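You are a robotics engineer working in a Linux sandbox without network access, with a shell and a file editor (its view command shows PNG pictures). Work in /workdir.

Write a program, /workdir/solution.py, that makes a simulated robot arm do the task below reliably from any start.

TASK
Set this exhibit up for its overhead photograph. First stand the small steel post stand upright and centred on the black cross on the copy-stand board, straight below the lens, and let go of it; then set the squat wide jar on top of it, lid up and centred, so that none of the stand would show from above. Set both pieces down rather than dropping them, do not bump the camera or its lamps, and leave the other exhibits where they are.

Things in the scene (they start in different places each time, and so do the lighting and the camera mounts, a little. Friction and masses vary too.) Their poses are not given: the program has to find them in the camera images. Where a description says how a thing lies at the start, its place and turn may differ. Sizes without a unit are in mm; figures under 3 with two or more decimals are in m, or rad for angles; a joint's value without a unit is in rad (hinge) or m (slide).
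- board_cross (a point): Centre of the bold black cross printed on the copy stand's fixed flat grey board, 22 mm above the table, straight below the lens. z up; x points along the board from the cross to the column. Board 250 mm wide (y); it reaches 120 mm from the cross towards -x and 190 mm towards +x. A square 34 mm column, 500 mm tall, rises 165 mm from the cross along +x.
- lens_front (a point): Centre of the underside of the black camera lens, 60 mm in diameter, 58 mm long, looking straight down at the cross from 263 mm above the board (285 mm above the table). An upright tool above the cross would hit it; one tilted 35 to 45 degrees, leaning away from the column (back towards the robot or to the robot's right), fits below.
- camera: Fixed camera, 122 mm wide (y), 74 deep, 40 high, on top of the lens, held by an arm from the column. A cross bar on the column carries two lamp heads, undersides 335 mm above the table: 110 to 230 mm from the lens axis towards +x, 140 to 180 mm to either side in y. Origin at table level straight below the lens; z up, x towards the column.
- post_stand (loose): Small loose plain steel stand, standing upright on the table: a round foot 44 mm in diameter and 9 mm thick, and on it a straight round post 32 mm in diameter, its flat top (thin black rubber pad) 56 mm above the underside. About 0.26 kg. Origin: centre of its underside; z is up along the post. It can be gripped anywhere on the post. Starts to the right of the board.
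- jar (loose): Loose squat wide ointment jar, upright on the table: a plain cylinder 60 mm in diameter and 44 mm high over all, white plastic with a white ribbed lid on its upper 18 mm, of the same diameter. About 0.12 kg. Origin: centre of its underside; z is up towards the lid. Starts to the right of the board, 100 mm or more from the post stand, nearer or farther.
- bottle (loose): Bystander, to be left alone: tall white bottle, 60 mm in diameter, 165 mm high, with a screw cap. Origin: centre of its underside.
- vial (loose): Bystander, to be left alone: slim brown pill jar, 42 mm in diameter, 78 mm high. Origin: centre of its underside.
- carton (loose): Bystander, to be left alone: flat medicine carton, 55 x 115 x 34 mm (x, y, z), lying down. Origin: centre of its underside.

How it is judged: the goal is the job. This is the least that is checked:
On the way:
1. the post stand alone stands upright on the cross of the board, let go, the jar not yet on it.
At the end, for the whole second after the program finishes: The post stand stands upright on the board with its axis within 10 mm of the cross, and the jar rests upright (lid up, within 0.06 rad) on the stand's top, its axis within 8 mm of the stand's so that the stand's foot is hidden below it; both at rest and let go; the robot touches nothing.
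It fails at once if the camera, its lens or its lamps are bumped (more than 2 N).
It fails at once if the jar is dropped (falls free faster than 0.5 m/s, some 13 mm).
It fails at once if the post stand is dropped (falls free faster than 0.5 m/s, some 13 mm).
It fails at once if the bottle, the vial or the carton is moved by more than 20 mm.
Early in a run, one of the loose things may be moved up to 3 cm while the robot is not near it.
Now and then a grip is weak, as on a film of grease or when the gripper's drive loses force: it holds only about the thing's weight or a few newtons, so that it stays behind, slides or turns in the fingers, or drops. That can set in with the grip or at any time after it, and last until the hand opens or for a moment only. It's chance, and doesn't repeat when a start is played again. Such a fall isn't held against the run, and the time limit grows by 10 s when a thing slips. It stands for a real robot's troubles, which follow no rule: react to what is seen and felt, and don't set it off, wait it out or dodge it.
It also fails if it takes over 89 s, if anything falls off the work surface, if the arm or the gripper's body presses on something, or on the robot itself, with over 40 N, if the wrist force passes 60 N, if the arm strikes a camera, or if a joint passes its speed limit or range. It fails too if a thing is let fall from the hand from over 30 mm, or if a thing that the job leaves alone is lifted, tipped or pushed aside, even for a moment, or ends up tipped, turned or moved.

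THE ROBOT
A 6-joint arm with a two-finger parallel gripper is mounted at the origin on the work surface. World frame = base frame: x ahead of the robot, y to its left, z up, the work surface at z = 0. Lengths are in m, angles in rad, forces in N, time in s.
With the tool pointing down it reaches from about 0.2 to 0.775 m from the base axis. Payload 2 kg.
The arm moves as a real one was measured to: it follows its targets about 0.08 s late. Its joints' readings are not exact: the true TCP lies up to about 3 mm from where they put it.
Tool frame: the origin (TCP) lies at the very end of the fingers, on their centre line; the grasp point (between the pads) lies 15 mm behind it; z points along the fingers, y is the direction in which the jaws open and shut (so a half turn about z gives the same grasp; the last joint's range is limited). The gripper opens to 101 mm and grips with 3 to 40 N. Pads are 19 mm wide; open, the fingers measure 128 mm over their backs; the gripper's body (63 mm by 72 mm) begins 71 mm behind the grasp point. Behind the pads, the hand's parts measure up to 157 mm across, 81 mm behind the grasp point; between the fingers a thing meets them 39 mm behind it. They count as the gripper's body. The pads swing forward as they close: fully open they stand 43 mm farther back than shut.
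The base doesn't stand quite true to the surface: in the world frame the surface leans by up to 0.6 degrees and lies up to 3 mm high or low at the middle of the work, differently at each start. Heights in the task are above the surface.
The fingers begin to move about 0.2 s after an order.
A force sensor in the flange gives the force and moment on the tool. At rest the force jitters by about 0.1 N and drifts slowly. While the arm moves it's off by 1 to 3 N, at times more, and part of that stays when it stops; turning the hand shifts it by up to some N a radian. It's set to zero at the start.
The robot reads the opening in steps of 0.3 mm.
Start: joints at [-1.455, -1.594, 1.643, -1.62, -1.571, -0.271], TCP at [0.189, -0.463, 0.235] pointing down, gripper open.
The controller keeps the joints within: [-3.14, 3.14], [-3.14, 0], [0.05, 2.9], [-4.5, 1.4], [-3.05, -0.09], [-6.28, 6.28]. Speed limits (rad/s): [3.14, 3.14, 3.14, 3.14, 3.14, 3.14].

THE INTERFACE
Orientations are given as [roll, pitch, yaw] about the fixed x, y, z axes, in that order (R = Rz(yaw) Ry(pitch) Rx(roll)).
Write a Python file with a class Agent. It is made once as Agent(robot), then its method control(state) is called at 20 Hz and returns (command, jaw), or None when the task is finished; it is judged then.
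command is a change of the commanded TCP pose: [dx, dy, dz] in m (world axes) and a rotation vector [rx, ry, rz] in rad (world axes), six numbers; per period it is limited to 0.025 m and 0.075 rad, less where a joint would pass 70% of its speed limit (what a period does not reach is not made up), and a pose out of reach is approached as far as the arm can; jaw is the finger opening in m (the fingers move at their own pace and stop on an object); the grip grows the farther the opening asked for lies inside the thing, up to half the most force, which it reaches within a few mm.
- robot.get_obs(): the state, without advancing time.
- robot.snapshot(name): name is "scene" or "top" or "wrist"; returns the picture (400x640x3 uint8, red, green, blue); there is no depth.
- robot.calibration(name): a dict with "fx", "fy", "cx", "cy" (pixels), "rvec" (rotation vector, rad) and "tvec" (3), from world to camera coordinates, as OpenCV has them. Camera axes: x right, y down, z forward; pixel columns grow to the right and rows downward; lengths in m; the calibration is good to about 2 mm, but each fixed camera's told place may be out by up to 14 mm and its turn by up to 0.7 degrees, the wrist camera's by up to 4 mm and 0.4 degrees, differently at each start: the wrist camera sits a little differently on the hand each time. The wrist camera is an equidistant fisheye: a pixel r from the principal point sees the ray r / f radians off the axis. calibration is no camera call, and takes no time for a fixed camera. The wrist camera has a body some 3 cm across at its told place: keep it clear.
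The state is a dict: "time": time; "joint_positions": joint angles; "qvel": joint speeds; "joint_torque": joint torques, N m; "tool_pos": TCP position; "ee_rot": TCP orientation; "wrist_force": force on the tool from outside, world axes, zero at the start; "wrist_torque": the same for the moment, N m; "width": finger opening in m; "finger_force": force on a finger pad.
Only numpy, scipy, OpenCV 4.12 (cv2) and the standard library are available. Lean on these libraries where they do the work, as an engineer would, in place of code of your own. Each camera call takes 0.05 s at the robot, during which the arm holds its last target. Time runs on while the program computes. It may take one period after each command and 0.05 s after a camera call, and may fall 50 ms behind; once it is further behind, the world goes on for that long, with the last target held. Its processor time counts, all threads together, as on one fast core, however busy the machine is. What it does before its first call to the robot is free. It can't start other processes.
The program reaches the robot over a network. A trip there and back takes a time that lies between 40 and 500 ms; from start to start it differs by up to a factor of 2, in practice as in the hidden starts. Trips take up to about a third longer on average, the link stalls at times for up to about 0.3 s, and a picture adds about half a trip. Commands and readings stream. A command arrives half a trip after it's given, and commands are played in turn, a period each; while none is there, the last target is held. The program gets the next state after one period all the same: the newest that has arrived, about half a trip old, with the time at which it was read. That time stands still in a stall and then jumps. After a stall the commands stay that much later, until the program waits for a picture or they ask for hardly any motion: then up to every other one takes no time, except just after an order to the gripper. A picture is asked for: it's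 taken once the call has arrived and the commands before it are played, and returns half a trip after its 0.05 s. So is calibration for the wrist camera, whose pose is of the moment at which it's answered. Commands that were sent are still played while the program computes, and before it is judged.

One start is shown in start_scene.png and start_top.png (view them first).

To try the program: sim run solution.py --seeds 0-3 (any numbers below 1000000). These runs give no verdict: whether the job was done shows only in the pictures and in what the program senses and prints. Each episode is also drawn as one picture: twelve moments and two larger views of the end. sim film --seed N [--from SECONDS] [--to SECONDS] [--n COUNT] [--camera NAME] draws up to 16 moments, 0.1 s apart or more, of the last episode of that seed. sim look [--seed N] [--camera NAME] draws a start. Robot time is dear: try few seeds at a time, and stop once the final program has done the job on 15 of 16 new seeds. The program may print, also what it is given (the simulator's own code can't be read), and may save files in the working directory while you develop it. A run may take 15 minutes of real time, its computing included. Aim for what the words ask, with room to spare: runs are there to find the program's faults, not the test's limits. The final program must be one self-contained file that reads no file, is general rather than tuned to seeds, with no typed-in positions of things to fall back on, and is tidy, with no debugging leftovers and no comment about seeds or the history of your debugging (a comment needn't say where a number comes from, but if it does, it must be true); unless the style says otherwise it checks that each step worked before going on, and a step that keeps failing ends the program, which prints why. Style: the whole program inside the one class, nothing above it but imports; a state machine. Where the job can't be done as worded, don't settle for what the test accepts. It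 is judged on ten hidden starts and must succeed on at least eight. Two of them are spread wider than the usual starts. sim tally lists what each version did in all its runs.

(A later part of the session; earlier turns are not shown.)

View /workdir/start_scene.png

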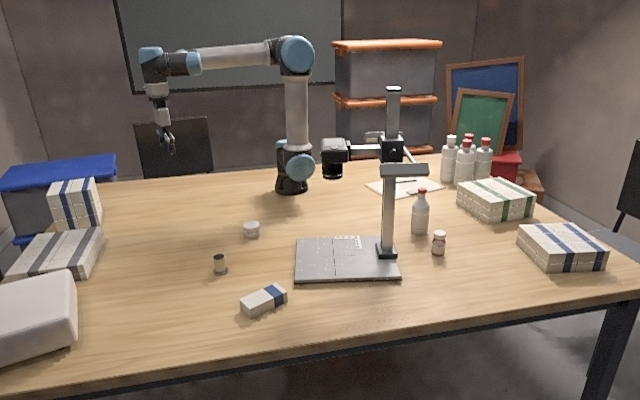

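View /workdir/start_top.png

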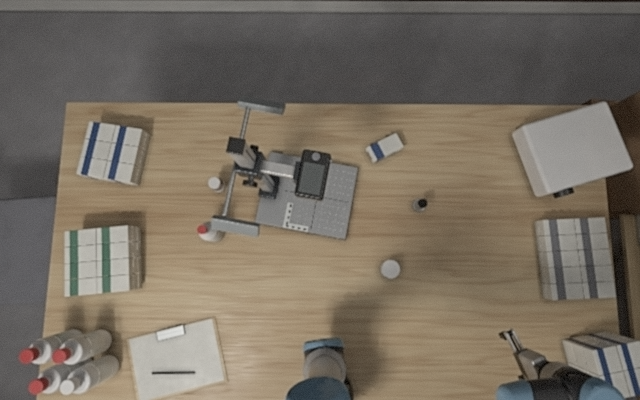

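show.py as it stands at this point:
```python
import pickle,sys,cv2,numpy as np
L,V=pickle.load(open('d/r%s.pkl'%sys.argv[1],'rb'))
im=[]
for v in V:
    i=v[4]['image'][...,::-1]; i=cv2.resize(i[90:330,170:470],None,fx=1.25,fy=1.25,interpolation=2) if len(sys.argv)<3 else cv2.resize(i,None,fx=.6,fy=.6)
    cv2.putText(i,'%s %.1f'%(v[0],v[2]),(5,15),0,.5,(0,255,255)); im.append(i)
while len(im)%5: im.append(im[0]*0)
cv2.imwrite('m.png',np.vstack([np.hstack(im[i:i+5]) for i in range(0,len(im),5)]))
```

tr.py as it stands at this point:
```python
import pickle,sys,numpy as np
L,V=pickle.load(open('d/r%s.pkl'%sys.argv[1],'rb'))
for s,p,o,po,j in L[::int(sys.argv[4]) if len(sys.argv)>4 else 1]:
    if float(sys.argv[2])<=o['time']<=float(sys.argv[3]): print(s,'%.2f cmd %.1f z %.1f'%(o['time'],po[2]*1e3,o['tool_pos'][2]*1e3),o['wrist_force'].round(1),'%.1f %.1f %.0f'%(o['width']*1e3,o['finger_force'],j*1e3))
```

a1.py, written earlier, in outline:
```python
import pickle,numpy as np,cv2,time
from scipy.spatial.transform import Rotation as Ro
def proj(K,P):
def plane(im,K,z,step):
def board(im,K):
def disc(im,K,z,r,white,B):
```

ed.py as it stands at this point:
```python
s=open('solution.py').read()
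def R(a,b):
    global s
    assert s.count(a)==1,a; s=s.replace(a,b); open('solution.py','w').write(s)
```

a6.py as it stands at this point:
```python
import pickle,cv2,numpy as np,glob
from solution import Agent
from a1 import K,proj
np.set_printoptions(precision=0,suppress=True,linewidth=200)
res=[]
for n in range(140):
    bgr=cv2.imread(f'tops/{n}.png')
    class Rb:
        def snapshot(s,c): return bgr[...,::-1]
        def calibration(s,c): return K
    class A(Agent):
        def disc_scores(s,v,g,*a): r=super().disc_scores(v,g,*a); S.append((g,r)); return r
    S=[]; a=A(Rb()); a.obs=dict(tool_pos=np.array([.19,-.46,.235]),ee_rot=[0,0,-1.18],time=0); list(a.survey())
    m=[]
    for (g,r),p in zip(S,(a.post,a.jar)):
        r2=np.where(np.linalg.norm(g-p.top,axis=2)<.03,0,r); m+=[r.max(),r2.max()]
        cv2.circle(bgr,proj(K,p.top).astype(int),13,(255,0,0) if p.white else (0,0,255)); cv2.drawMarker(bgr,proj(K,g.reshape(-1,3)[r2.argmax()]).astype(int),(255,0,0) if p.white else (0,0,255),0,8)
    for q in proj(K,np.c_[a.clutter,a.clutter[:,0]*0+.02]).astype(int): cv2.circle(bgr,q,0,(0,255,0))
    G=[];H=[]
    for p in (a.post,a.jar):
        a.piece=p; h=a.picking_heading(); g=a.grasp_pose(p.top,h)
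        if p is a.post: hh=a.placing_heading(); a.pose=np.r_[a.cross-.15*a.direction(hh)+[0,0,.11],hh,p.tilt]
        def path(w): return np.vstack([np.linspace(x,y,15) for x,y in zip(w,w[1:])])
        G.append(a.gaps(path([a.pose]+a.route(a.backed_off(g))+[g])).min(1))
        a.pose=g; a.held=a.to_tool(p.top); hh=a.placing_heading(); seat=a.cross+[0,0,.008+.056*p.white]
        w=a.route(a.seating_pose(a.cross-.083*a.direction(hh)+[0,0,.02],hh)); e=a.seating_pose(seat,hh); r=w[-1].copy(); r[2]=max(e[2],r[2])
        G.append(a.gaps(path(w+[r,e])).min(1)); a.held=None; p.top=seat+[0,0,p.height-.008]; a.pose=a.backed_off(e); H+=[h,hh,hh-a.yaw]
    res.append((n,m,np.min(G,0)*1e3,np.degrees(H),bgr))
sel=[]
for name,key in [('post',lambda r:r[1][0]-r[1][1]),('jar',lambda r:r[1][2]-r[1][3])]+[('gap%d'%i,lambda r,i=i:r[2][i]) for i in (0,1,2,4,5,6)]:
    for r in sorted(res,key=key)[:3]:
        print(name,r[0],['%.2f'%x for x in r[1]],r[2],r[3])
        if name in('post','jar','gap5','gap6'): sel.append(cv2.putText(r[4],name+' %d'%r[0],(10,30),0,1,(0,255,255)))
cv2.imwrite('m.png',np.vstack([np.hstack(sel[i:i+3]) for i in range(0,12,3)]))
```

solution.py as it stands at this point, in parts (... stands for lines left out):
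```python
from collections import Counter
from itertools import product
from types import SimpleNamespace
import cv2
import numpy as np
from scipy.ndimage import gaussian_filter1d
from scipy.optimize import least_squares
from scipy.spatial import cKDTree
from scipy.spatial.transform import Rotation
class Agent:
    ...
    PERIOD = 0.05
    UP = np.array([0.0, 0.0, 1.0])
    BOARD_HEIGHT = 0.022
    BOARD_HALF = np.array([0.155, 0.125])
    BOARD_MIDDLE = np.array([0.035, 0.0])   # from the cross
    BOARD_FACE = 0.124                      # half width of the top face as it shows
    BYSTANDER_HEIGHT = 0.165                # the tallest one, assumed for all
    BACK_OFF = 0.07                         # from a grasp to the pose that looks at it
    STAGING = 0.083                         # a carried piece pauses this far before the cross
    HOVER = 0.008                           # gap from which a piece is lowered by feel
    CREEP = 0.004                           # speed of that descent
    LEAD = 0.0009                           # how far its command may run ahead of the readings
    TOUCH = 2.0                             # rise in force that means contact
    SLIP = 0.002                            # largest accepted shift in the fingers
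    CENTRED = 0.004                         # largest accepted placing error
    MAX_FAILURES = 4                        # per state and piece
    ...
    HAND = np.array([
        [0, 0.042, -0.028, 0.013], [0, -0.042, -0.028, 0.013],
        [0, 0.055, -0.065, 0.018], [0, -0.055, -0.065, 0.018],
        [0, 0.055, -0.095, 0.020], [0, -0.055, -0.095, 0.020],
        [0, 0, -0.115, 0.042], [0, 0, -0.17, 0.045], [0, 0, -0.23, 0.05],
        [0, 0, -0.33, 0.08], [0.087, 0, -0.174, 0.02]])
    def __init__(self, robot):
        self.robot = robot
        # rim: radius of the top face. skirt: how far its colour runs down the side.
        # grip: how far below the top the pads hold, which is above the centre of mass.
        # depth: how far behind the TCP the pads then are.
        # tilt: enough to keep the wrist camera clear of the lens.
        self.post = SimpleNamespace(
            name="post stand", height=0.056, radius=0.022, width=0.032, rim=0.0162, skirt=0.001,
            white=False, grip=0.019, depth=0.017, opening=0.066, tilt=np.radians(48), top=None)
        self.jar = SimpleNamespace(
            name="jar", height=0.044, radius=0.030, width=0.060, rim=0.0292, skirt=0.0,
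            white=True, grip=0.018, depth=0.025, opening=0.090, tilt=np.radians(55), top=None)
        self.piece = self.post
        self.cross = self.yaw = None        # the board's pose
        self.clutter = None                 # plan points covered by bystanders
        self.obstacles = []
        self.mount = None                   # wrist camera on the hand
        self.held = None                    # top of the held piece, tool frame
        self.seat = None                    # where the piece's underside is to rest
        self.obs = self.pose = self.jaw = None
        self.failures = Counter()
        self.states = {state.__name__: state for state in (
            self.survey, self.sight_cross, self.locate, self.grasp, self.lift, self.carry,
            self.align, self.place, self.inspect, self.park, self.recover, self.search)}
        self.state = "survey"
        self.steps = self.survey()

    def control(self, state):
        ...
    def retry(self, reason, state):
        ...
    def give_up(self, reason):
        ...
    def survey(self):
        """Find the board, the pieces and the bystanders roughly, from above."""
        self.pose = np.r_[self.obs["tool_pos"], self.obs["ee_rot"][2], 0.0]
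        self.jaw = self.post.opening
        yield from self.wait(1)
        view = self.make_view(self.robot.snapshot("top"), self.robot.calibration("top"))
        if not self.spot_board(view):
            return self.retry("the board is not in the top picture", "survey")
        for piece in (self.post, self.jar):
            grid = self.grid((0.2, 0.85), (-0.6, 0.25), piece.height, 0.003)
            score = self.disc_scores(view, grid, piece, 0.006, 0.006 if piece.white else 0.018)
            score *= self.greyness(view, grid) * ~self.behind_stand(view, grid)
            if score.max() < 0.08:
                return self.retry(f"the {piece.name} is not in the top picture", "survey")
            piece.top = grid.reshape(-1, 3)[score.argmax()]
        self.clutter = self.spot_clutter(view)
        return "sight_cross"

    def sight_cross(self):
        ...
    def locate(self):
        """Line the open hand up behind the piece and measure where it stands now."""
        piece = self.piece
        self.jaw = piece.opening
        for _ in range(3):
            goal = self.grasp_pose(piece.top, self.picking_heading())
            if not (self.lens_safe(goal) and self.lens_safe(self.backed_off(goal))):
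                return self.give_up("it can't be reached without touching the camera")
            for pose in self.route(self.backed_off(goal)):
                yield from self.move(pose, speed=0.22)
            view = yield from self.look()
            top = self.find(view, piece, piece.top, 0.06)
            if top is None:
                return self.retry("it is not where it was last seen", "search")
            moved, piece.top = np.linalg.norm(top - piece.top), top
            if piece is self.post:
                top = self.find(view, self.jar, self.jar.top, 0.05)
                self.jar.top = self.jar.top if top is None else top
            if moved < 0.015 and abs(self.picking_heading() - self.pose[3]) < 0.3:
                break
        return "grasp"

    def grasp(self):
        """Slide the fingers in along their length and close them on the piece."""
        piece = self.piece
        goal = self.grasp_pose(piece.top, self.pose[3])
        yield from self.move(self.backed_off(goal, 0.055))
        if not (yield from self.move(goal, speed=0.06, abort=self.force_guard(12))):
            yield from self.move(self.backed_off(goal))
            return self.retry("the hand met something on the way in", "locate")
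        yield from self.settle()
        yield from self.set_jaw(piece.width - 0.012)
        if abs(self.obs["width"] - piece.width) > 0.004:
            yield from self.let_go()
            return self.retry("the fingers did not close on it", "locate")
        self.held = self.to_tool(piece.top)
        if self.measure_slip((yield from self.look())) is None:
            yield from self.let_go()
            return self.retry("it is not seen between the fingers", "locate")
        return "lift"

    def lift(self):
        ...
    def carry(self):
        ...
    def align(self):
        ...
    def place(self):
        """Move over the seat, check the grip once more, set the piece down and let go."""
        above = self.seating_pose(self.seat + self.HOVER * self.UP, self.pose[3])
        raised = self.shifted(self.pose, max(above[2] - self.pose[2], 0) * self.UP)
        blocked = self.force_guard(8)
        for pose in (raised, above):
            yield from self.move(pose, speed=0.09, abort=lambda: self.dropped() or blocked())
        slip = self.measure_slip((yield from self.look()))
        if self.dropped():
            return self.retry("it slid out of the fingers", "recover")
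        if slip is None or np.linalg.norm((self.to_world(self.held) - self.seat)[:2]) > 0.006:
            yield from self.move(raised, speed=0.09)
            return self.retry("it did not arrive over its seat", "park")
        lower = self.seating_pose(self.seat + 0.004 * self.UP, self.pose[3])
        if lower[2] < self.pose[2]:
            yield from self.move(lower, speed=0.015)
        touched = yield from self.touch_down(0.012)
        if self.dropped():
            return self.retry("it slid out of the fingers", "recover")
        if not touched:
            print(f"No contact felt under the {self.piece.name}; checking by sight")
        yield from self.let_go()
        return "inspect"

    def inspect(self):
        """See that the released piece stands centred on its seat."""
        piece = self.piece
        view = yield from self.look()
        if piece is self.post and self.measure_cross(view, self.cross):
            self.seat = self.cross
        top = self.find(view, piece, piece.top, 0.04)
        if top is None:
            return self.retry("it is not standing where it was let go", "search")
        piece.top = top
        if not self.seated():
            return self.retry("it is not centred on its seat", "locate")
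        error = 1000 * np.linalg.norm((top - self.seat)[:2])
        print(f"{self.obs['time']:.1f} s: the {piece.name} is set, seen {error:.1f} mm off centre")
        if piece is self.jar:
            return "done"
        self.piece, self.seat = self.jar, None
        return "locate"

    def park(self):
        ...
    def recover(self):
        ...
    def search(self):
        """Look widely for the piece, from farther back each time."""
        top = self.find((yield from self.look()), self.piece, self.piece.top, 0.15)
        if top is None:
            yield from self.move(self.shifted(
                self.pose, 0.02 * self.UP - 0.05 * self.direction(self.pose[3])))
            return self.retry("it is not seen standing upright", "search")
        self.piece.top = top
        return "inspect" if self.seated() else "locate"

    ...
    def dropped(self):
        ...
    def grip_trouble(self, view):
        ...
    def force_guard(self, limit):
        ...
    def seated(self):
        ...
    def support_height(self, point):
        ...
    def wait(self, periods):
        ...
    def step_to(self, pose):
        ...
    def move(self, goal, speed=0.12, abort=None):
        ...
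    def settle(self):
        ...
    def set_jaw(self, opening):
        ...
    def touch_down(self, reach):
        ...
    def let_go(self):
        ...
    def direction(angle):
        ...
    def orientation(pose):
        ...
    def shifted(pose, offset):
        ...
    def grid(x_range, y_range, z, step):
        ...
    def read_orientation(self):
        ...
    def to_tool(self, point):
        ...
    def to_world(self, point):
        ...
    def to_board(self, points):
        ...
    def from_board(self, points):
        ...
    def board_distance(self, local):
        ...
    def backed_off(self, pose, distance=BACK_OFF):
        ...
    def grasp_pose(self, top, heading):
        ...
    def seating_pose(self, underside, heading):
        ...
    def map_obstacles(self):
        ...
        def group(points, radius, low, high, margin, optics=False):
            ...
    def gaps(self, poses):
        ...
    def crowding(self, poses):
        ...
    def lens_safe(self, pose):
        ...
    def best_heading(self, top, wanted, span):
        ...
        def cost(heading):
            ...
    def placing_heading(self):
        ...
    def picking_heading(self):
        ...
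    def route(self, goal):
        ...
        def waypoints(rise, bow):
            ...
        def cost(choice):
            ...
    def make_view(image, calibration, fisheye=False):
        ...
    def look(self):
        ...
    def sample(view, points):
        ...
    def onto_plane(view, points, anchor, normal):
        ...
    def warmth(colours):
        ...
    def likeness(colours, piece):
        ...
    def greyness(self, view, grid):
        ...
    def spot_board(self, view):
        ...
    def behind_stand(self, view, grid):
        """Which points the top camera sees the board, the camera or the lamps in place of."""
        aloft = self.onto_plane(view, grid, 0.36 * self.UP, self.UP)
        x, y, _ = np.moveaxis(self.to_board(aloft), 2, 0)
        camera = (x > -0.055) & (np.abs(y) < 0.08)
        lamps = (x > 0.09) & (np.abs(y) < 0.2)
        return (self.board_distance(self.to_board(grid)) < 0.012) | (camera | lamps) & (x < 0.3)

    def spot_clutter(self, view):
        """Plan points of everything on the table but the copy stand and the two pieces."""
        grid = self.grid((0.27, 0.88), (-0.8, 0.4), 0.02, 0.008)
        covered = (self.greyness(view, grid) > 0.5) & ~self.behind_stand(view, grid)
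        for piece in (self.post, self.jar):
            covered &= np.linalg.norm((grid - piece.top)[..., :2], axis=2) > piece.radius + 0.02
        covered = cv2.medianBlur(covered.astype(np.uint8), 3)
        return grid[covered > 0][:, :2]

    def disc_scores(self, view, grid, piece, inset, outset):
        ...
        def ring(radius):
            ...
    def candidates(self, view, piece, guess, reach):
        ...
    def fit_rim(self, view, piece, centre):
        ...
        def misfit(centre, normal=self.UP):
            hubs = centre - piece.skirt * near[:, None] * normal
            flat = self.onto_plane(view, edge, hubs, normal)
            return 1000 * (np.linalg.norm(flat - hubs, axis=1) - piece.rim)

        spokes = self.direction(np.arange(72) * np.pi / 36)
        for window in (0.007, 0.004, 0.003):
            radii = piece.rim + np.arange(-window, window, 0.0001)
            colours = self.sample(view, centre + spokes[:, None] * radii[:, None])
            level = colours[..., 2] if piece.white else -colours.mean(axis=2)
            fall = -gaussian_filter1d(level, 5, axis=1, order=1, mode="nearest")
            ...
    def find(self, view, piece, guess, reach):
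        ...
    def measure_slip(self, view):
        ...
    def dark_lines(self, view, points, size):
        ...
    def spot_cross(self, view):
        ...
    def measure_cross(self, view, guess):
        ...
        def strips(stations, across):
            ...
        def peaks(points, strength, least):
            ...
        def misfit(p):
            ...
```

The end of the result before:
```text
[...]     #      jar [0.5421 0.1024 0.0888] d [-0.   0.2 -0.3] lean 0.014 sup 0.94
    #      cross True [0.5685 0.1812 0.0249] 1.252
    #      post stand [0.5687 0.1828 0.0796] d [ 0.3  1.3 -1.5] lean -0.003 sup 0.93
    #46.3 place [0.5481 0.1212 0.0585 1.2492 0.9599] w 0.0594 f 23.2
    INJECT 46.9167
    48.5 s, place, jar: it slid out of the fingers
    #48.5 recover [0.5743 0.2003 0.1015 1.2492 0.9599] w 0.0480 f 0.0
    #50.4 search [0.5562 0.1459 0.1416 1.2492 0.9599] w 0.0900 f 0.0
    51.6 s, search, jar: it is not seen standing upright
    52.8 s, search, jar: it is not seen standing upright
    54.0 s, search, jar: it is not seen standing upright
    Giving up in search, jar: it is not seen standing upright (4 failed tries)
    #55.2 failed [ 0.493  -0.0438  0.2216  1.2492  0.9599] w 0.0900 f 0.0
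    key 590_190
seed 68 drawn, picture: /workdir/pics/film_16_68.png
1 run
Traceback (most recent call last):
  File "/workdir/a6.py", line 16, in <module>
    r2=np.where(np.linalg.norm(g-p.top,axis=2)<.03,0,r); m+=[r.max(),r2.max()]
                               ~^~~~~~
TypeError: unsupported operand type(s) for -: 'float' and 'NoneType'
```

```bash
cd /workdir; python3 show.py 590_190 f; sim film --seed 68 --from 46.8 --to 49.2 --n 12 --camera wrist; python3 tr.py 590_190 46.5 48.6 2; python3 - <<'E'
import cv2,numpy as np
from a1 import *
o=[]
for n in range(140):
    b=cv2.imread(f'tops/{n}.png'); im=b[...,::-1].copy(); p=disc(im,K,.056,.016,0,board(im,K))[0]; u=proj(K,p).round().astype(int)
    c=im[u[1]-2:u[1]+3,u[0]-2:u[0]+3].mean((0,1)); f=im[110:330,200:480].astype(float); w=np.median((f[...,0]-f[...,2])/(f[...,0]+f[...,2]+10))
    o.append(((c[0]-c[2])/(c[0]+c[2]+10)/w,n,c.round(),np.median(f,(0,1))))
for x in sorted(o,key=lambda x:-x[0])[:8]: print(x)
E
```

View /workdir/m.png

```text
picture: /workdir/pics/part_0_68.png
place 46.57 cmd 86.2 z 57.3 [-1.5  0.3 -0.6] 59.4 23.2 48
place 46.67 cmd 97.2 z 57.4 [-1.5  0.1 -1.3] 59.4 23.2 48
place 46.75 cmd 101.5 z 59.8 [-1.8  0.4 -2.7] 59.4 23.2 48
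place 46.86 cmd 101.5 z 69.6 [-2.2  0.6 -1.8] 59.4 23.2 48
place 46.97 cmd 101.5 z 83.7 [-1.7  1.  -1.3] 59.4 23.2 48
place 47.07 cmd 101.5 z 95.2 [-1.9  1.1 -1.1] 59.4 23.2 48
place 47.17 cmd 101.5 z 100.7 [-2.   0.8 -1.1] 59.4 23.2 48
place 47.26 cmd 101.5 z 101.4 [-2.3  0.6 -1.3] 59.4 23.2 48
place 47.37 cmd 101.5 z 101.4 [-1.7 -0.4 -0.9] 59.4 23.2 48
place 47.41 cmd 101.5 z 101.4 [-2.1 -0.1 -1.2] 59.4 23.2 48
place 47.57 cmd 101.5 z 101.4 [-1.5  0.8  0.7] 67.9 0.0 48
place 47.66 cmd 101.5 z 101.4 [-1.9  0.2  0.7] 67.9 0.0 48
place 47.75 cmd 101.5 z 101.4 [-1.6  1.1  0.8] 57.7 0.0 48
place 47.87 cmd 101.5 z 101.4 [-1.9  1.3  0.7] 48.0 0.0 48
place 47.94 cmd 101.5 z 101.5 [-1.3  1.   1.1] 48.0 0.0 48
place 48.07 cmd 101.5 z 101.4 [-1.8  0.9  0.2] 48.0 0.0 48
place 48.17 cmd 101.5 z 101.4 [-1.7  0.9  0.3] 48.0 0.0 48
recover 48.55 cmd 101.5 z 101.4 [-1.6  0.4  0.2] 48.0 0.0 90
(np.float64(1.1957059434776884), 24, array([34., 27., 20.]), array([134., 114.,  93.]))
(np.float64(1.053333021581052), 100, array([49., 41., 32.]), array([143. , 123. ,  98.5]))
(np.float64(1.0108345397655625), 71, array([74., 62., 51.]), array([130., 111.,  92.]))
(np.float64(0.9945957181459156), 122, array([55., 45., 37.]), array([134., 113.,  94.]))
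(np.float64(0.9775658447398331), 45, array([14., 11.,  9.]), array([138., 122.,  97.]))
(np.float64(0.9744), 103, array([22., 18., 13.]), array([145., 125., 101.]))
(np.float64(0.9581758272857749), 35, array([56., 49., 40.]), array([137., 120., 100.]))
(np.float64(0.9425575528224533), 20, array([69., 58., 48.]), array([137., 119.,  97.]))
```

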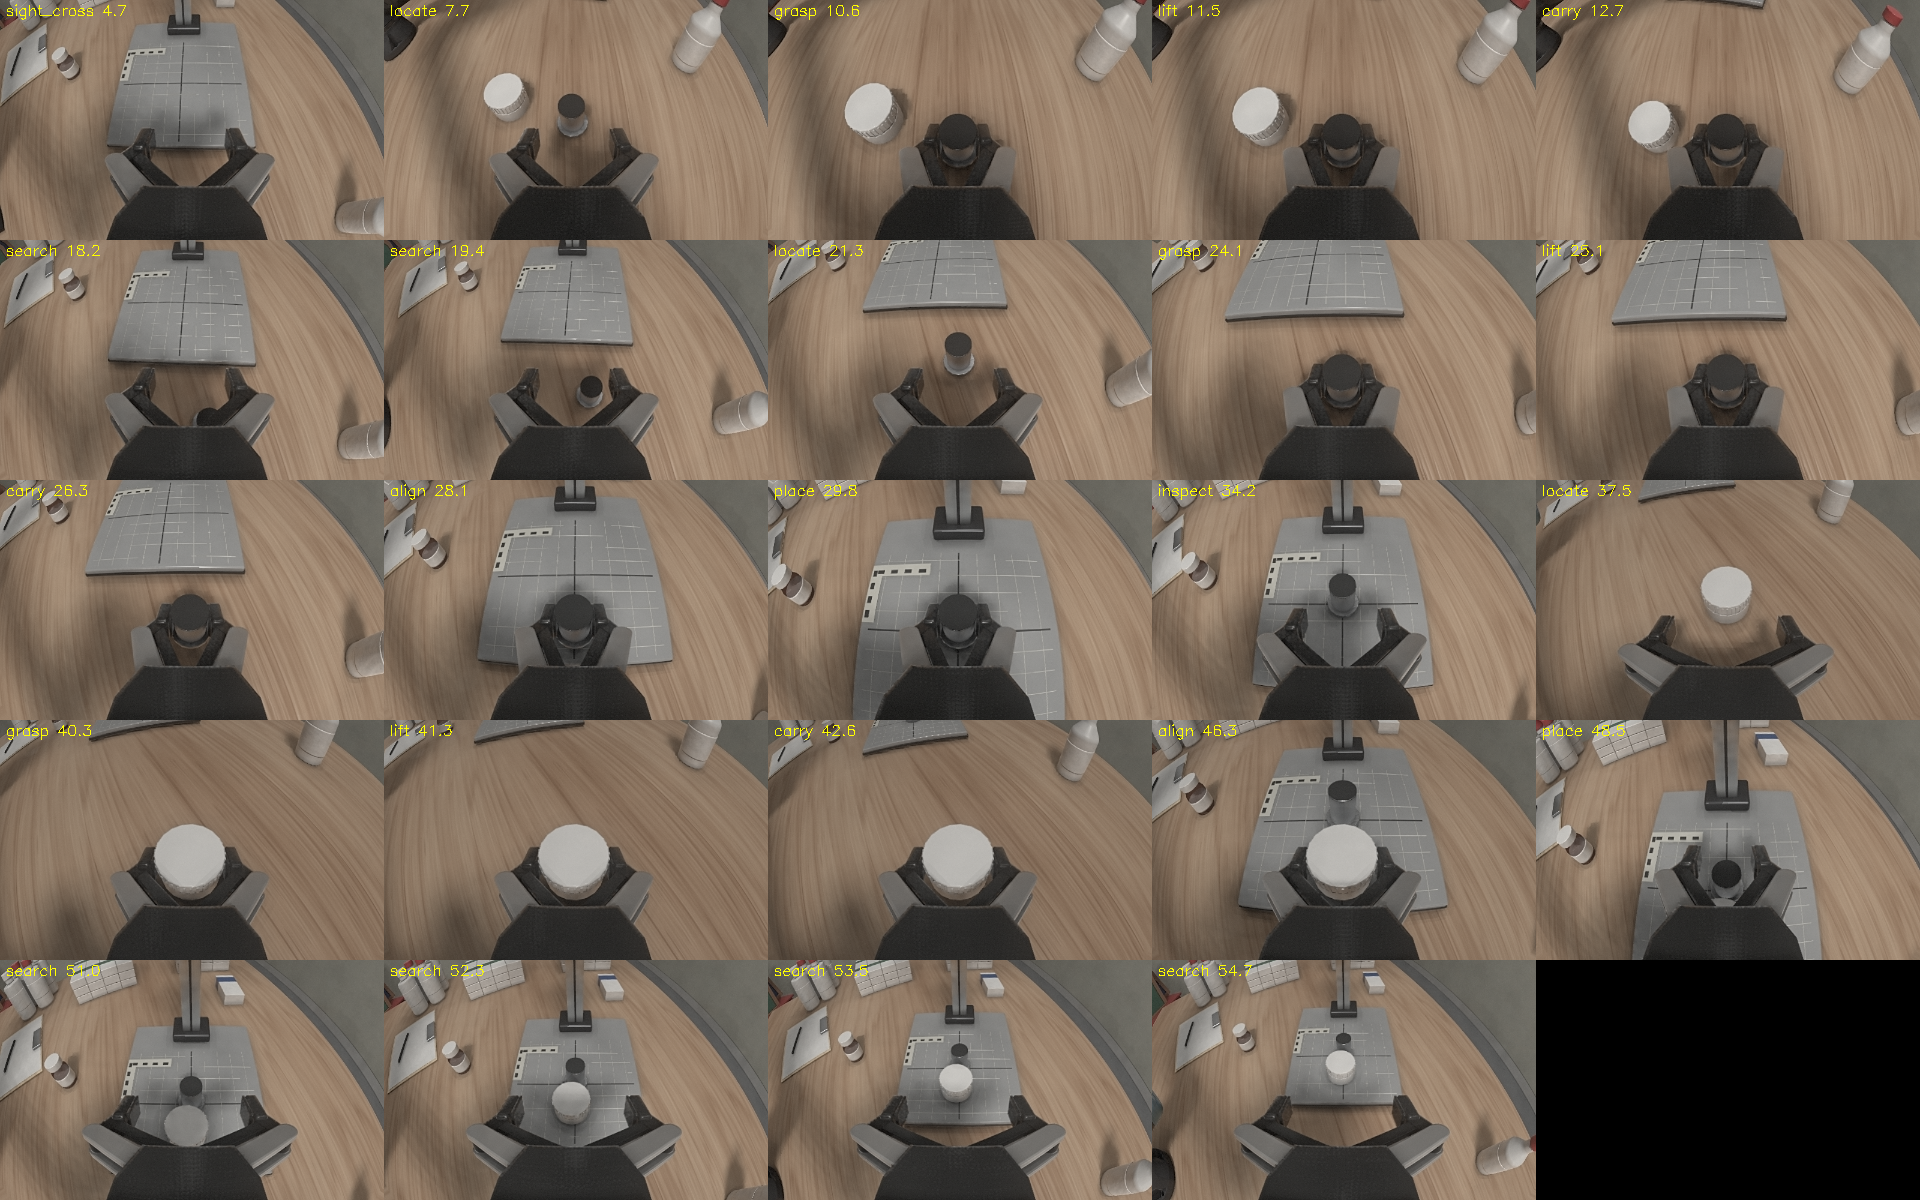

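```bash
cd /workdir; python3 - <<'E'
from ed import R
R('''            score *= self.greyness(view, grid) * ~self.behind_stand(view, grid)
''','''            score[self.behind_stand(view, grid)] = 0
            if not piece.white:
                score[self.beside_white(view, grid)] *= 0.4
''')
R('''    def spot_clutter(''','''    def beside_white(self, view, grid):
        """Which points lie next to a white exhibit, where a dark spot may be its shadow."""
        blue = self.sample(view, grid)[..., 2].astype(np.uint8)
        white = (blue > 1.12 * cv2.medianBlur(blue, 51)) & (self.greyness(view, grid) > 0.5)
        core = cv2.distanceTransform(white.astype(np.uint8), cv2.DIST_L2, 3) > 4
        return cv2.distanceTransform((~core).astype(np.uint8), cv2.DIST_L2, 3) < 14

    def spot_clutter(''')
R('''        yield from self.let_go()
        top = self.piece.top
        top[2] = self.support_height(top) + self.piece.height
        return "search"
''','''        yield from self.let_go()
        return "search"
''')
R('''        top = self.find((yield from self.look()), self.piece, self.piece.top, 0.15)
        if top is None:
            yield from self.move(self.shifted(
                self.pose, 0.02 * self.UP - 0.05 * self.direction(self.pose[3])))
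            return self.retry("it is not seen standing upright", "search")
        self.piece.top = top
        return "inspect" if self.seated() else "locate"
''','''        piece = self.piece
        supports = [self.cross[2], self.cross[2] - self.BOARD_HEIGHT]
        if piece is self.jar:
            supports.append(self.post.top[2])
        for distance in (0, 0.05, 0.05, 0.05):
            back = distance * (0.4 * self.UP - self.direction(self.pose[3]))
            yield from self.move(self.shifted(self.pose, back))
            view = yield from self.look()
            for support in supports:
                top = self.find(view, piece, np.r_[piece.top[:2], support + piece.height], 0.16)
                if top is not None:
                    piece.top, self.just_found = top, True
                    return "inspect" if self.seated() else "locate"
        return self.give_up("it is not seen standing upright anywhere near where it was")
''')
R('''            if top is None:
                return self.retry("it is not where it was last seen", "search")
''','''            if top is None and self.just_found:     # the hand's shadow can hide the rim
                break
            if top is None:
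                return self.retry("it is not where it was last seen", "search")
''')
R('''        piece = self.piece
        goal = self.grasp_pose(piece.top, self.pose[3])
''','''        piece, self.just_found = self.piece, False
        goal = self.grasp_pose(piece.top, self.pose[3])
''')
R('''        piece = self.piece
        view = yield from self.look()
        if piece is self.post and''','''        piece, self.just_found = self.piece, False
        view = yield from self.look()
        if piece is self.post and''')
R('''        self.obs = self.pose =''','''        self.just_found = False             # search saw the piece, untouched since
        self.obs = self.pose =''')
E
sed -i 's/r=super().disc_scores(v,g,\*a); S.append((g,r))/r=super().disc_scores(v,g,*a); S.append((g,r))/' a6.py; python3 a6.py | grep -v "gap[124]"
cat > a7.py <<'E'
import pickle,glob,numpy as np,collections
from types import SimpleNamespace as NS
src=open('solution.py').read()
for name,s in (('signed',src),('abs',src.replace('fall = -gaussian_filter1d(level, 5, axis=1, order=1, mode="nearest")','fall = abs(gaussian_filter1d(level, 5, axis=1, order=1, mode="nearest"))'))):
    ns={}; exec(s,ns); A=ns['Agent']; S=collections.defaultdict(list); print(name)
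    for f in glob.glob('d/r*.pkl'):
        L,V=pickle.load(open(f,'rb')); held=None
        for x in V:
            a=A(None); a.pose=x[3]; v=NS(**x[4]); v.image=v.image.astype('f4'); a.cross,a.yaw,a.post.top,a.jar.top,a.held=x[5:]
            a.piece=pc=a.jar if x[1]=='jar' else a.post
            if x[0]=='sight_cross': continue
            if x[0]=='search': print(x[:3],a.find(v,pc,np.r_[pc.top[:2],a.cross[2]+pc.height],.16)); continue
            g=pc.top if a.held is None else a.to_world(a.held)
            c=next(a.candidates(v,pc,g,.06 if a.held is None else .02),None)
            if c is None: print('none',f,x[:3]); continue
            S[x[1],a.held is None,'sup'].append(c.support)
            if x[0]=='inspect': S[x[1],'z'].append((c.centre-a.cross)[2]*1e3)
            if a.held is not None:
                if x[0]!='grasp': a.held=held
                sl=a.measure_slip(v); held=a.held
                if x[0]!='grasp': S[x[1],'slip'].append(sl*1e3)
    for k,v in S.items(): v=np.sort(v); print(k,v[:3].round(2),np.median(v).round(2),v[-5:].round(2))
E
python3 a7.py
```

```text
post 20 ['0.26', '0.07', '0.44', '0.00'] [ 25.  58. 217.  95.   8.   8.  69.] [60. 68.  0. 66. 68.  0.]
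post 19 ['0.41', '0.20', '0.40', '0.00'] [ 25.  58. 217.  95.   8.   8.  42.] [45. 58.  0. 58. 58.  0.]
post 71 ['0.29', '0.05', '0.34', '0.01'] [ 25.  58. 217.  95.   8.   8.  85.] [53. 72.  0. 65. 72.  0.]
jar 52 ['0.64', '0.15', '0.19', '0.08'] [ 25.  58. 217.  95.   8.   8. 124.] [56. 56.  0. 49. 56.  0.]
jar 113 ['0.66', '0.05', '0.24', '0.08'] [ 25.  58. 217.  95.   8.   8. 154.] [67. 70.  0. 48. 70.  0.]
jar 102 ['0.47', '0.08', '0.28', '0.11'] [ 25.  58. 217.  95.   8.   8.  93.] [59. 64.  0. 48. 64.  0.]
gap0 136 ['0.78', '0.05', '0.42', '0.00'] [ 25.  58. 217.  95.   8.   8.  42.] [66. 66.  0. 40. 66.  0.]
gap0 19 ['0.41', '0.20', '0.40', '0.00'] [ 25.  58. 217.  95.   8.   8.  42.] [45. 58.  0. 58. 58.  0.]
gap0 23 ['0.56', '0.22', '0.45', '0.00'] [ 25.  58. 217.  95.   8.   8.  71.] [58. 58.  0. 58. 58.  0.]
gap5 68 ['0.50', '0.11', '0.49', '0.00'] [ 25.  58. 217.  95.   8.   2. 136.] [13. 72.  0. 59. 72.  0.]
gap5 33 ['0.78', '0.03', '0.47', '0.04'] [ 25.  58. 217.  95.   8.   6.  76.] [74. 60.  0. 58. 60.  0.]
gap5 0 ['0.77', '0.10', '0.46', '0.00'] [ 25.  58. 217.  95.   8.   8.  71.] [58. 58.  0. 58. 58.  0.]
gap6 66 ['0.56', '0.11', '0.34', '0.06'] [ 25.  58. 217.  95.   8.   8.  22.] [64. 70.  0. 18. 70.  0.]
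gap6 39 ['0.75', '0.09', '0.38', '0.07'] [ 25.  58. 217.  95.   8.   8.  31.] [64. 64.  0. 23. 64.  0.]
gap6 64 ['0.76', '0.05', '0.38', '0.06'] [ 25.  58. 217.  95.   8.   8.  33.] [39. 66.  0. 52. 66.  0.]
signed
('search', 'post stand', 18.175) None
('search', 'post stand', 19.4) [ 0.54390145 -0.03702422  0.05654581]
none d/r590_190.pkl ('place', 'jar', 48.55)
('search', 'jar', 51.025) [0.54642174 0.13500356 0.06888285]
('search', 'jar', 52.275) [0.54647336 0.13514596 0.06888285]
('search', 'jar', 53.4583) [0.54656243 0.13512506 0.06888285]
('search', 'jar', 54.6833) [0.54650914 0.13498797 0.06888285]
('post stand', True, 'sup') [0.93 0.93 0.93] 0.97 [0.99 0.99 0.99 1.   1.  ]
('post stand', False, 'sup') [0.65 0.65 0.68] 0.82 [0.89 0.89 0.89 0.92 0.92]
('post stand', 'slip') [0.01 0.01 0.03] 0.26 [0.48 0.56 0.67 2.38 4.11]
('post stand', 'z') [52.52 53.09 53.52] 54.57 [55.2  55.58 57.14 57.16 57.52]
('jar', True, 'sup') [0.79 0.88 0.94] 0.97 [0.99 0.99 1.   1.   1.  ]
('jar', False, 'sup') [0.86 0.88 0.9 ] 0.96 [1. 1. 1. 1. 1.]
('jar', 'slip') [0.03 0.04 0.07] 0.14 [0.26 0.27 0.29 0.32 0.33]
('jar', 'z') [98.6  98.74 98.95] 99.53 [ 99.69 100.24 100.83 101.16 101.46]
abs
('search', 'post stand', 18.175) None
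('search', 'post stand', 19.4) [ 0.54390145 -0.03702422  0.05654581]
none d/r590_190.pkl ('place', 'jar', 48.55)
('search', 'jar', 51.025) [0.54642174 0.13500356 0.06888285]
('search', 'jar', 52.275) [0.54647336 0.13514596 0.06888285]
('search', 'jar', 53.4583) [0.54656243 0.13512506 0.06888285]
('search', 'jar', 54.6833) [0.54654293 0.1350408  0.06888285]
('post stand', True, 'sup') [0.81 0.81 0.82] 0.94 [0.99 0.99 0.99 0.99 1.  ]
('post stand', False, 'sup') [0.78 0.79 0.81] 0.86 [0.93 0.94 0.94 0.96 0.96]
('post stand', 'slip') [0.03 0.04 0.04] 0.28 [1.16 1.26 1.7  2.35 4.09]
('post stand', 'z') [48.84 52.52 53.09] 53.81 [54.15 55.08 55.59 56.71 57.02]
('jar', True, 'sup') [0.82 0.88 0.89] 0.97 [0.99 0.99 0.99 1.   1.  ]
('jar', False, 'sup') [0.88 0.9  0.9 ] 0.96 [0.99 1.   1.   1.   1.  ]
('jar', 'slip') [0.03 0.05 0.07] 0.14 [0.26 0.27 0.29 0.32 0.33]
('jar', 'z') [98.13 98.62 98.95] 99.51 [ 99.63 100.2  100.77 100.82 101.45]
```

```bash
cd /workdir; python3 - <<'E'
from ed import R
R('''            score = self.disc_scores(view, grid, piece, 0.006, 0.006 if piece.white else 0.018)
            score[self.behind_stand(view, grid)] = 0
            if not piece.white:
                score[self.beside_white(view, grid)] *= 0.4
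            if score.max() < 0.08:
''','''            if piece.white:
                score = self.disc_scores(view, grid, piece, 0.006, 0.007, weakest=4)
            else:
                score = self.disc_scores(view, grid, piece, 0.006, 0.018)
                score[self.beside_white(view, grid)] *= 0.4
            score[self.behind_stand(view, grid)] = 0
            if score.max() < 0.05:
''')
R("piece, inset, outset):\n","piece, inset, outset, weakest=8):\n")
R('''centre of the piece's plain top face."""
''','''centre of the piece's plain top face.

        The contrast across the rim counts in the weakest few of 16 directions.
        """
''')
R('''        weaker_half = np.sort(inner - outer, axis=0)[:8].mean(axis=0)
        return weaker_half -''','''        contrast = np.sort(inner - outer, axis=0)[:weakest].mean(axis=0)
        return contrast -''')
R(", support=support)",")")
E
python3 a6.py | grep -v "gap"; cat solution.py tail.py inj.py > drop.py; sim run drop.py --seeds 66 > last.log; grep -v "#  " last.log
```

```text
seed 66: ran (68.31 s, 0.38 s of it while the program computed)
  peaks (forces smoothed over 0.04 s; joint_speed as a share of its limit): {'wrist_N': 4.81, 'joint_speed': 0.48}
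  printed:
    #0.0 survey [ 0.1886 -0.4631  0.235  -1.184   0.    ] w 0.1008 f 0.0
    #0.0 sight_cross [ 0.1889 -0.4628  0.2349 -1.1826  0.0005] w 0.1008 f 0.0
    #4.7 locate [0.6236 0.0173 0.132  1.2566 0.8378] w 0.0659 f 0.0
    #8.4 grasp [ 0.5356 -0.2551  0.0676  1.1914  0.8378] w 0.0659 f 0.0
    #11.4 lift [ 0.5547 -0.2072  0.0211  1.1914  0.8378] w 0.0312 f 19.9
    #12.3 carry [ 0.5547 -0.2072  0.0302  1.1914  0.8378] w 0.0312 f 19.6
    INJECT 14.875
    16.0 s, carry, post stand: it slid out of the fingers
    #16.0 recover [0.6506 0.0602 0.0668 1.2412 0.8378] w 0.0199 f 0.0
    #17.8 search [0.6337 0.0109 0.1136 1.2412 0.8378] w 0.0659 f 0.0
    #19.7 locate [ 0.6176 -0.0364  0.1336  1.2412  0.8378] w 0.0659 f 0.0
    #21.4 grasp [ 0.6085 -0.0733  0.0672  1.2487  0.8378] w 0.0659 f 0.0
    #24.2 lift [ 0.6248 -0.0251  0.0234  1.2487  0.8378] w 0.0312 f 20.3
    #25.1 carry [ 0.6248 -0.0251  0.0326  1.2487  0.8378] w 0.0312 f 20.0
    #27.5 align [0.665  0.1    0.0679 1.2487 0.8378] w 0.0312 f 20.0
    #28.0 place [0.665  0.1    0.0679 1.2487 0.8378] w 0.0312 f 20.0
    #33.8 inspect [0.6751 0.1297 0.0945 1.2487 0.8378] w 0.0659 f 0.0
    34.4 s: the post stand is set, seen 0.7 mm off centre
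    #34.4 locate [0.6751 0.1297 0.0945 1.2487 0.8378] w 0.0659 f 0.0
    #37.1 grasp [ 0.643  -0.1776  0.0458  0.3485  0.9599] w 0.0900 f 0.0
    #39.8 lift [ 0.6977 -0.1566  0.0079  0.3485  0.9599] w 0.0594 f 24.8
    #40.7 carry [ 0.6977 -0.1566  0.017   0.3485  0.9599] w 0.0594 f 24.6
    #44.6 align [0.6675 0.1069 0.0542 1.2485 0.9599] w 0.0594 f 24.6
    #45.2 place [0.6675 0.1069 0.0553 1.2485 0.9599] w 0.0594 f 24.6
    INJECT 45.7917
    47.2 s, place, jar: it slid out of the fingers
    #47.2 recover [0.6931 0.1837 0.0975 1.2485 0.9599] w 0.0480 f 0.0
    #49.0 search [0.6749 0.1293 0.1376 1.2485 0.9599] w 0.0900 f 0.0
    #50.8 locate [0.6591 0.0819 0.1576 1.2485 0.9599] w 0.0900 f 0.0
    #52.6 grasp [0.6893 0.0584 0.073  1.2479 0.9599] w 0.0900 f 0.0
    #55.2 lift [0.7076 0.1118 0.0339 1.2479 0.9599] w 0.0594 f 24.9
    #56.1 carry [0.7076 0.1118 0.0428 1.2479 0.9599] w 0.0594 f 24.7
    #59.0 align [0.6673 0.1064 0.0552 1.2479 0.9599] w 0.0594 f 24.7
    #59.6 place [0.6673 0.1064 0.0563 1.2479 0.9599] w 0.0594 f 24.7
    #66.2 inspect [0.6753 0.13   0.1306 1.2479 0.9599] w 0.0900 f 0.0
    66.9 s: the jar is set, seen 0.8 mm off centre
    #66.9 done [0.6753 0.13   0.1306 1.2479 0.9599] w 0.0900 f 0.0
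    key 670_160
seed 66 drawn, picture: /workdir/pics/film_17_66.png
1 run
Traceback (most recent call last):
  File "/workdir/a6.py", line 13, in <module>
    S=[]; a=A(Rb()); a.obs=dict(tool_pos=np.array([.19,-.46,.235]),ee_rot=[0,0,-1.18],time=0); list(a.survey())
                                                                                               ~~~~^^^^^^^^^^^^
  File "/workdir/solution.py", line 118, in survey
    score = self.disc_scores(view, grid, piece, 0.006, 0.007, weakest=4)
TypeError: A.disc_scores() got an unexpected keyword argument 'weakest'
```

```bash
cd /workdir; python3 - <<'E'
from ed import R
R('''        blocked = self.force_guard(8)
        for pose in (raised, above):
            yield from self.move(pose, speed=0.09, abort=lambda: self.dropped() or blocked())
''','''        if raised[2] > self.pose[2]:
            yield from self.move(raised, speed=0.06, abort=self.dropped)
            if state := self.grip_trouble((yield from self.look())):
                return state
        blocked = self.force_guard(8)
        yield from self.move(above, speed=0.09, abort=lambda: self.dropped() or blocked())
''')
E
sed -i 's/def disc_scores(s,v,g,\*a): r=super().disc_scores(v,g,\*a)/def disc_scores(s,v,g,*a,**k): r=super().disc_scores(v,g,*a,**k)/' a6.py; python3 a6.py | grep -v gap; awk 'length>100' solution.py; sed -n 1,330p solution.py
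```

```text
post 20 ['0.26', '0.07', '0.41', '0.00'] [ 25.  58. 217.  95.   8.   8.  68.] [60. 68.  0. 66. 68.  0.]
post 19 ['0.41', '0.20', '0.40', '0.00'] [ 25.  58. 217.  95.   8.   8.  42.] [45. 58.  0. 58. 58.  0.]
post 71 ['0.29', '0.05', '0.35', '0.00'] [ 25.  58. 217.  95.   8.   8.  85.] [53. 72.  0. 65. 72.  0.]
jar 25 ['0.46', '0.14', '0.17', '0.00'] [ 25.  58. 217.  95.   8.   8. 113.] [66. 66.  0. 42. 66.  0.]
jar 101 ['0.74', '0.05', '0.17', '0.00'] [ 25.  58. 217.  95.   8.   8.  47.] [59. 70.  0. 51. 70.  0.]
jar 52 ['0.64', '0.15', '0.19', '0.00'] [ 25.  58. 217.  95.   8.   8. 124.] [56. 56.  0. 49. 56.  0.]
from collections import Counter
from itertools import product
from types import SimpleNamespace

import cv2
import numpy as np
from scipy.ndimage import gaussian_filter1d
from scipy.optimize import least_squares
from scipy.spatial import cKDTree
from scipy.spatial.transform import Rotation


class Agent:
    """Stands the post on the copy stand's cross, then the jar on the post.

    A state machine: each state is a generator that yields one command per period and
    returns the name of the next state. Each piece goes through

        locate > grasp > lift > carry > align > place > inspect

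    and gets back to locate (by way of park, recover or search) when a check fails.

    A hand pose is [x, y, z, heading, tilt]: the TCP, the direction the fingers point to
    in plan, and their angle from straight down. The jaws open horizontally and the wrist
    camera rides on top. A piece's position is the centre of its top face.
    """

    PERIOD = 0.05
    UP = np.array([0.0, 0.0, 1.0])
    BOARD_HEIGHT = 0.022
    BOARD_HALF = np.array([0.155, 0.125])
    BOARD_MIDDLE = np.array([0.035, 0.0])   # from the cross
    BOARD_FACE = 0.124                      # half width of the top face as it shows
    BYSTANDER_HEIGHT = 0.165                # the tallest one, assumed for all
    BACK_OFF = 0.07                         # from a grasp to the pose that looks at it
    STAGING = 0.083                         # a carried piece pauses this far before the cross
    HOVER = 0.008                           # gap from which a piece is lowered by feel
    CREEP = 0.004                           # speed of that descent
    LEAD = 0.0009                           # how far its command may run ahead of the readings
    TOUCH = 2.0                             # rise in force that means contact
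    SLIP = 0.002                            # largest accepted shift in the fingers
    CENTRED = 0.004                         # largest accepted placing error
    MAX_FAILURES = 4                        # per state and piece

    # Spheres (x, y, z, radius) round the hand and wrist, in the tool frame.
    HAND = np.array([
        [0, 0.042, -0.028, 0.013], [0, -0.042, -0.028, 0.013],
        [0, 0.055, -0.065, 0.018], [0, -0.055, -0.065, 0.018],
        [0, 0.055, -0.095, 0.020], [0, -0.055, -0.095, 0.020],
        [0, 0, -0.115, 0.042], [0, 0, -0.17, 0.045], [0, 0, -0.23, 0.05],
        [0, 0, -0.33, 0.08], [0.087, 0, -0.174, 0.02]])

    def __init__(self, robot):
        self.robot = robot
        # rim: radius of the top face. skirt: how far its colour runs down the side.
        # grip: how far below the top the pads hold, which is above the centre of mass.
        # depth: how far behind the TCP the pads then are.
        # tilt: enough to keep the wrist camera clear of the lens.
        self.post = SimpleNamespace(
            name="post stand", height=0.056, radius=0.022, width=0.032, rim=0.0162, skirt=0.001,
            white=False, grip=0.019, depth=0.017, opening=0.066, tilt=np.radians(48), top=None)
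        self.jar = SimpleNamespace(
            name="jar", height=0.044, radius=0.030, width=0.060, rim=0.0292, skirt=0.0,
            white=True, grip=0.018, depth=0.025, opening=0.090, tilt=np.radians(55), top=None)
        self.piece = self.post
        self.cross = self.yaw = None        # the board's pose
        self.clutter = None                 # plan points covered by bystanders
        self.obstacles = []
        self.mount = None                   # wrist camera on the hand
        self.held = None                    # top of the held piece, tool frame
        self.seat = None                    # where the piece's underside is to rest
        self.just_found = False             # search saw the piece, untouched since
        self.obs = self.pose = self.jaw = None
        self.failures = Counter()
        self.states = {state.__name__: state for state in (
            self.survey, self.sight_cross, self.locate, self.grasp, self.lift, self.carry,
            self.align, self.place, self.inspect, self.park, self.recover, self.search)}
        self.state = "survey"
        self.steps = self.survey()

    def control(self, state):
        self.obs = state
        while self.state in self.states:
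            try:
                return next(self.steps), self.jaw
            except StopIteration as end:
                self.state = end.value
                if self.state in self.states:
                    self.steps = self.states[self.state]()
        return None

    def retry(self, reason, state):
        """Count a failed check; go on with the given state unless it keeps failing."""
        key = self.state, self.piece.name
        self.failures[key] += 1
        if self.failures[key] >= self.MAX_FAILURES:
            return self.give_up(f"{reason} ({self.failures[key]} failed tries)")
        print(f"{self.obs['time']:.1f} s, {self.state}, {self.piece.name}: {reason}")
        return state

    def give_up(self, reason):
        print(f"Giving up in {self.state}, {self.piece.name}: {reason}")
        return "failed"

    # ---------------------------------------------------------------- states

    def survey(self):
        """Find the board, the pieces and the bystanders roughly, from above."""
        self.pose = np.r_[self.obs["tool_pos"], self.obs["ee_rot"][2], 0.0]
        self.jaw = self.post.opening
        yield from self.wait(1)
        view = self.make_view(self.robot.snapshot("top"), self.robot.calibration("top"))
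        if not self.spot_board(view):
            return self.retry("the board is not in the top picture", "survey")
        for piece in (self.post, self.jar):
            grid = self.grid((0.2, 0.85), (-0.6, 0.25), piece.height, 0.003)
            if piece.white:
                score = self.disc_scores(view, grid, piece, 0.006, 0.007, weakest=4)
            else:
                score = self.disc_scores(view, grid, piece, 0.006, 0.018)
                score[self.beside_white(view, grid)] *= 0.4
            score[self.behind_stand(view, grid)] = 0
            if score.max() < 0.05:
                return self.retry(f"the {piece.name} is not in the top picture", "survey")
            piece.top = grid.reshape(-1, 3)[score.argmax()]
        self.clutter = self.spot_clutter(view)
        return "sight_cross"

    def sight_cross(self):
        """Measure the cross from close by, and correct the rough map by the difference."""
        heading = self.placing_heading()
        spot = self.cross - 0.15 * self.direction(heading) + 0.11 * self.UP
        yield from self.move(np.r_[spot, heading, self.post.tilt], speed=0.25)
        rough = self.cross
        view = yield from self.look()
        if not self.measure_cross(view, self.spot_cross(view)):
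            return self.retry("the cross is not in the wrist picture", "sight_cross")
        shift = self.cross - rough
        self.clutter += shift[:2]
        for piece in (self.post, self.jar):
            piece.top = piece.top + shift
        return "locate"

    def locate(self):
        """Line the open hand up behind the piece and measure where it stands now."""
        piece = self.piece
        self.jaw = piece.opening
        for _ in range(3):
            goal = self.grasp_pose(piece.top, self.picking_heading())
            if not (self.lens_safe(goal) and self.lens_safe(self.backed_off(goal))):
                return self.give_up("it can't be reached without touching the camera")
            for pose in self.route(self.backed_off(goal)):
                yield from self.move(pose, speed=0.22)
            view = yield from self.look()
            top = self.find(view, piece, piece.top, 0.06)
            if top is None and self.just_found:     # the hand's shadow can hide the rim
                break
            if top is None:
                return self.retry("it is not where it was last seen", "search")
            moved, piece.top = np.linalg.norm(top - piece.top), top
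            if piece is self.post:
                top = self.find(view, self.jar, self.jar.top, 0.05)
                self.jar.top = self.jar.top if top is None else top
            if moved < 0.015 and abs(self.picking_heading() - self.pose[3]) < 0.3:
                break
        return "grasp"

    def grasp(self):
        """Slide the fingers in along their length and close them on the piece."""
        piece, self.just_found = self.piece, False
        goal = self.grasp_pose(piece.top, self.pose[3])
        yield from self.move(self.backed_off(goal, 0.055))
        if not (yield from self.move(goal, speed=0.06, abort=self.force_guard(12))):
            yield from self.move(self.backed_off(goal))
            return self.retry("the hand met something on the way in", "locate")
        yield from self.settle()
        yield from self.set_jaw(piece.width - 0.012)
        if abs(self.obs["width"] - piece.width) > 0.004:
            yield from self.let_go()
            return self.retry("the fingers did not close on it", "locate")
        self.held = self.to_tool(piece.top)
        if self.measure_slip((yield from self.look())) is None:
            yield from self.let_go()
            return self.retry("it is not seen between the fingers", "locate")
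        return "lift"

    def lift(self):
        """Raise the piece a little and see that it came along."""
        yield from self.move(self.shifted(self.pose, 0.009 * self.UP), speed=0.03)
        return self.grip_trouble((yield from self.look())) or "carry"

    def carry(self):
        """Bring the piece over the board, short of the cross."""
        heading = self.placing_heading()
        spot = self.cross - self.STAGING * self.direction(heading) + 0.02 * self.UP
        raised, *onward = self.route(self.seating_pose(spot, heading))
        yield from self.move(raised, speed=0.06, abort=self.dropped)
        if state := self.grip_trouble((yield from self.look())):
            return state
        blocked = self.force_guard(12)
        for pose in onward:
            if not (yield from self.move(pose, abort=lambda: self.dropped() or blocked())):
                yield from self.settle()
                if self.dropped():
                    return self.retry("it slid out of the fingers", "recover")
                return self.retry("it met something on the way", "park")
        return "align"

    def align(self):
        """Measure the held piece and its seat in one picture, so that camera errors cancel."""
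        view = yield from self.look()
        if state := self.grip_trouble(view):
            return state
        self.measure_cross(view, self.cross)
        if self.piece is self.post:
            self.seat = self.cross
            return "place"
        top = self.find(view, self.post, self.post.top, 0.04)
        if top is None or np.linalg.norm((top - self.cross)[:2]) > self.CENTRED + 0.003:
            yield from self.park()
            self.piece, self.seat = self.post, self.cross
            return self.retry("it no longer stands on the cross", "search")
        self.seat = self.post.top = top
        return "place"

    def place(self):
        """Move over the seat, check the grip once more, set the piece down and let go."""
        above = self.seating_pose(self.seat + self.HOVER * self.UP, self.pose[3])
        raised = self.shifted(self.pose, max(above[2] - self.pose[2], 0) * self.UP)
        if raised[2] > self.pose[2]:
            yield from self.move(raised, speed=0.06, abort=self.dropped)
            if state := self.grip_trouble((yield from self.look())):
                return state
        blocked = self.force_guard(8)
        yield from self.move(above, speed=0.09, abort=lambda: self.dropped() or blocked())
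        slip = self.measure_slip((yield from self.look()))
        if self.dropped():
            return self.retry("it slid out of the fingers", "recover")
        if slip is None or np.linalg.norm((self.to_world(self.held) - self.seat)[:2]) > 0.006:
            yield from self.move(raised, speed=0.09)
            return self.retry("it did not arrive over its seat", "park")
        lower = self.seating_pose(self.seat + 0.004 * self.UP, self.pose[3])
        if lower[2] < self.pose[2]:
            yield from self.move(lower, speed=0.015)
        touched = yield from self.touch_down(0.012)
        if self.dropped():
            return self.retry("it slid out of the fingers", "recover")
        if not touched:
            print(f"No contact felt under the {self.piece.name}; checking by sight")
        yield from self.let_go()
        return "inspect"

    def inspect(self):
        """See that the released piece stands centred on its seat."""
        piece, self.just_found = self.piece, False
        view = yield from self.look()
        if piece is self.post and self.measure_cross(view, self.cross):
            self.seat = self.cross
        top = self.find(view, piece, piece.top, 0.04)
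        if top is None:
            return self.retry("it is not standing where it was let go", "search")
        piece.top = top
        if not self.seated():
            return self.retry("it is not centred on its seat", "locate")
        error = 1000 * np.linalg.norm((top - self.seat)[:2])
        print(f"{self.obs['time']:.1f} s: the {piece.name} is set, seen {error:.1f} mm off centre")
        if piece is self.jar:
            return "done"
        self.piece, self.seat = self.jar, None
        return "locate"

    def park(self):
        """Set a badly held piece down where it is, to grip it afresh."""
        top = self.to_world(self.held)
        gap = top[2] - self.piece.height - self.support_height(top)
        if gap > self.HOVER:
            goal = self.shifted(self.pose, (self.HOVER - gap) * self.UP)
            yield from self.move(goal, speed=0.025, abort=self.force_guard(6))
        yield from self.touch_down(np.clip(gap, 0, self.HOVER) + 0.006)
        yield from self.let_go()
        return "locate"

    def recover(self):
        """Open the emptied hand and draw it back from where the piece came down."""
        yield from self.let_go()
        return "search"

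    def search(self):
        """Look widely for the piece, from farther back each time."""
        piece = self.piece
        supports = [self.cross[2], self.cross[2] - self.BOARD_HEIGHT]
        if piece is self.jar:
            supports.append(self.post.top[2])
        for distance in (0, 0.05, 0.05, 0.05):
            back = distance * (0.4 * self.UP - self.direction(self.pose[3]))
            yield from self.move(self.shifted(self.pose, back))
            view = yield from self.look()
            for support in supports:
                top = self.find(view, piece, np.r_[piece.top[:2], support + piece.height], 0.16)
                if top is not None:
                    piece.top, self.just_found = top, True
                    return "inspect" if self.seated() else "locate"
        return self.give_up("it is not seen standing upright anywhere near where it was")

    # ---------------------------------------------------------------- checks

    def dropped(self):
        return self.obs["width"] < self.piece.width - 0.006

    def grip_trouble(self, view):
        """The state that deals with a lost or shifted piece; None if the grip is sound."""
        if self.dropped():
            return self.retry("it slid out of the fingers", "recover")
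        slip = self.measure_slip(view)
        if slip is None or slip > self.SLIP:
            return self.retry("it shifted in the fingers", "park")
        return None

    def force_guard(self, limit):
        """A test for the wrist force having changed by more than the limit from now."""
        rest = self.obs["wrist_force"]
        return lambda: np.linalg.norm(self.obs["wrist_force"] - rest) > limit

    def seated(self):
        if self.seat is None:
            return False
        error = self.piece.top - self.piece.height * self.UP - self.seat
        return np.linalg.norm(error[:2]) < self.CENTRED and abs(error[2]) < 0.008

    def support_height(self, point):
```

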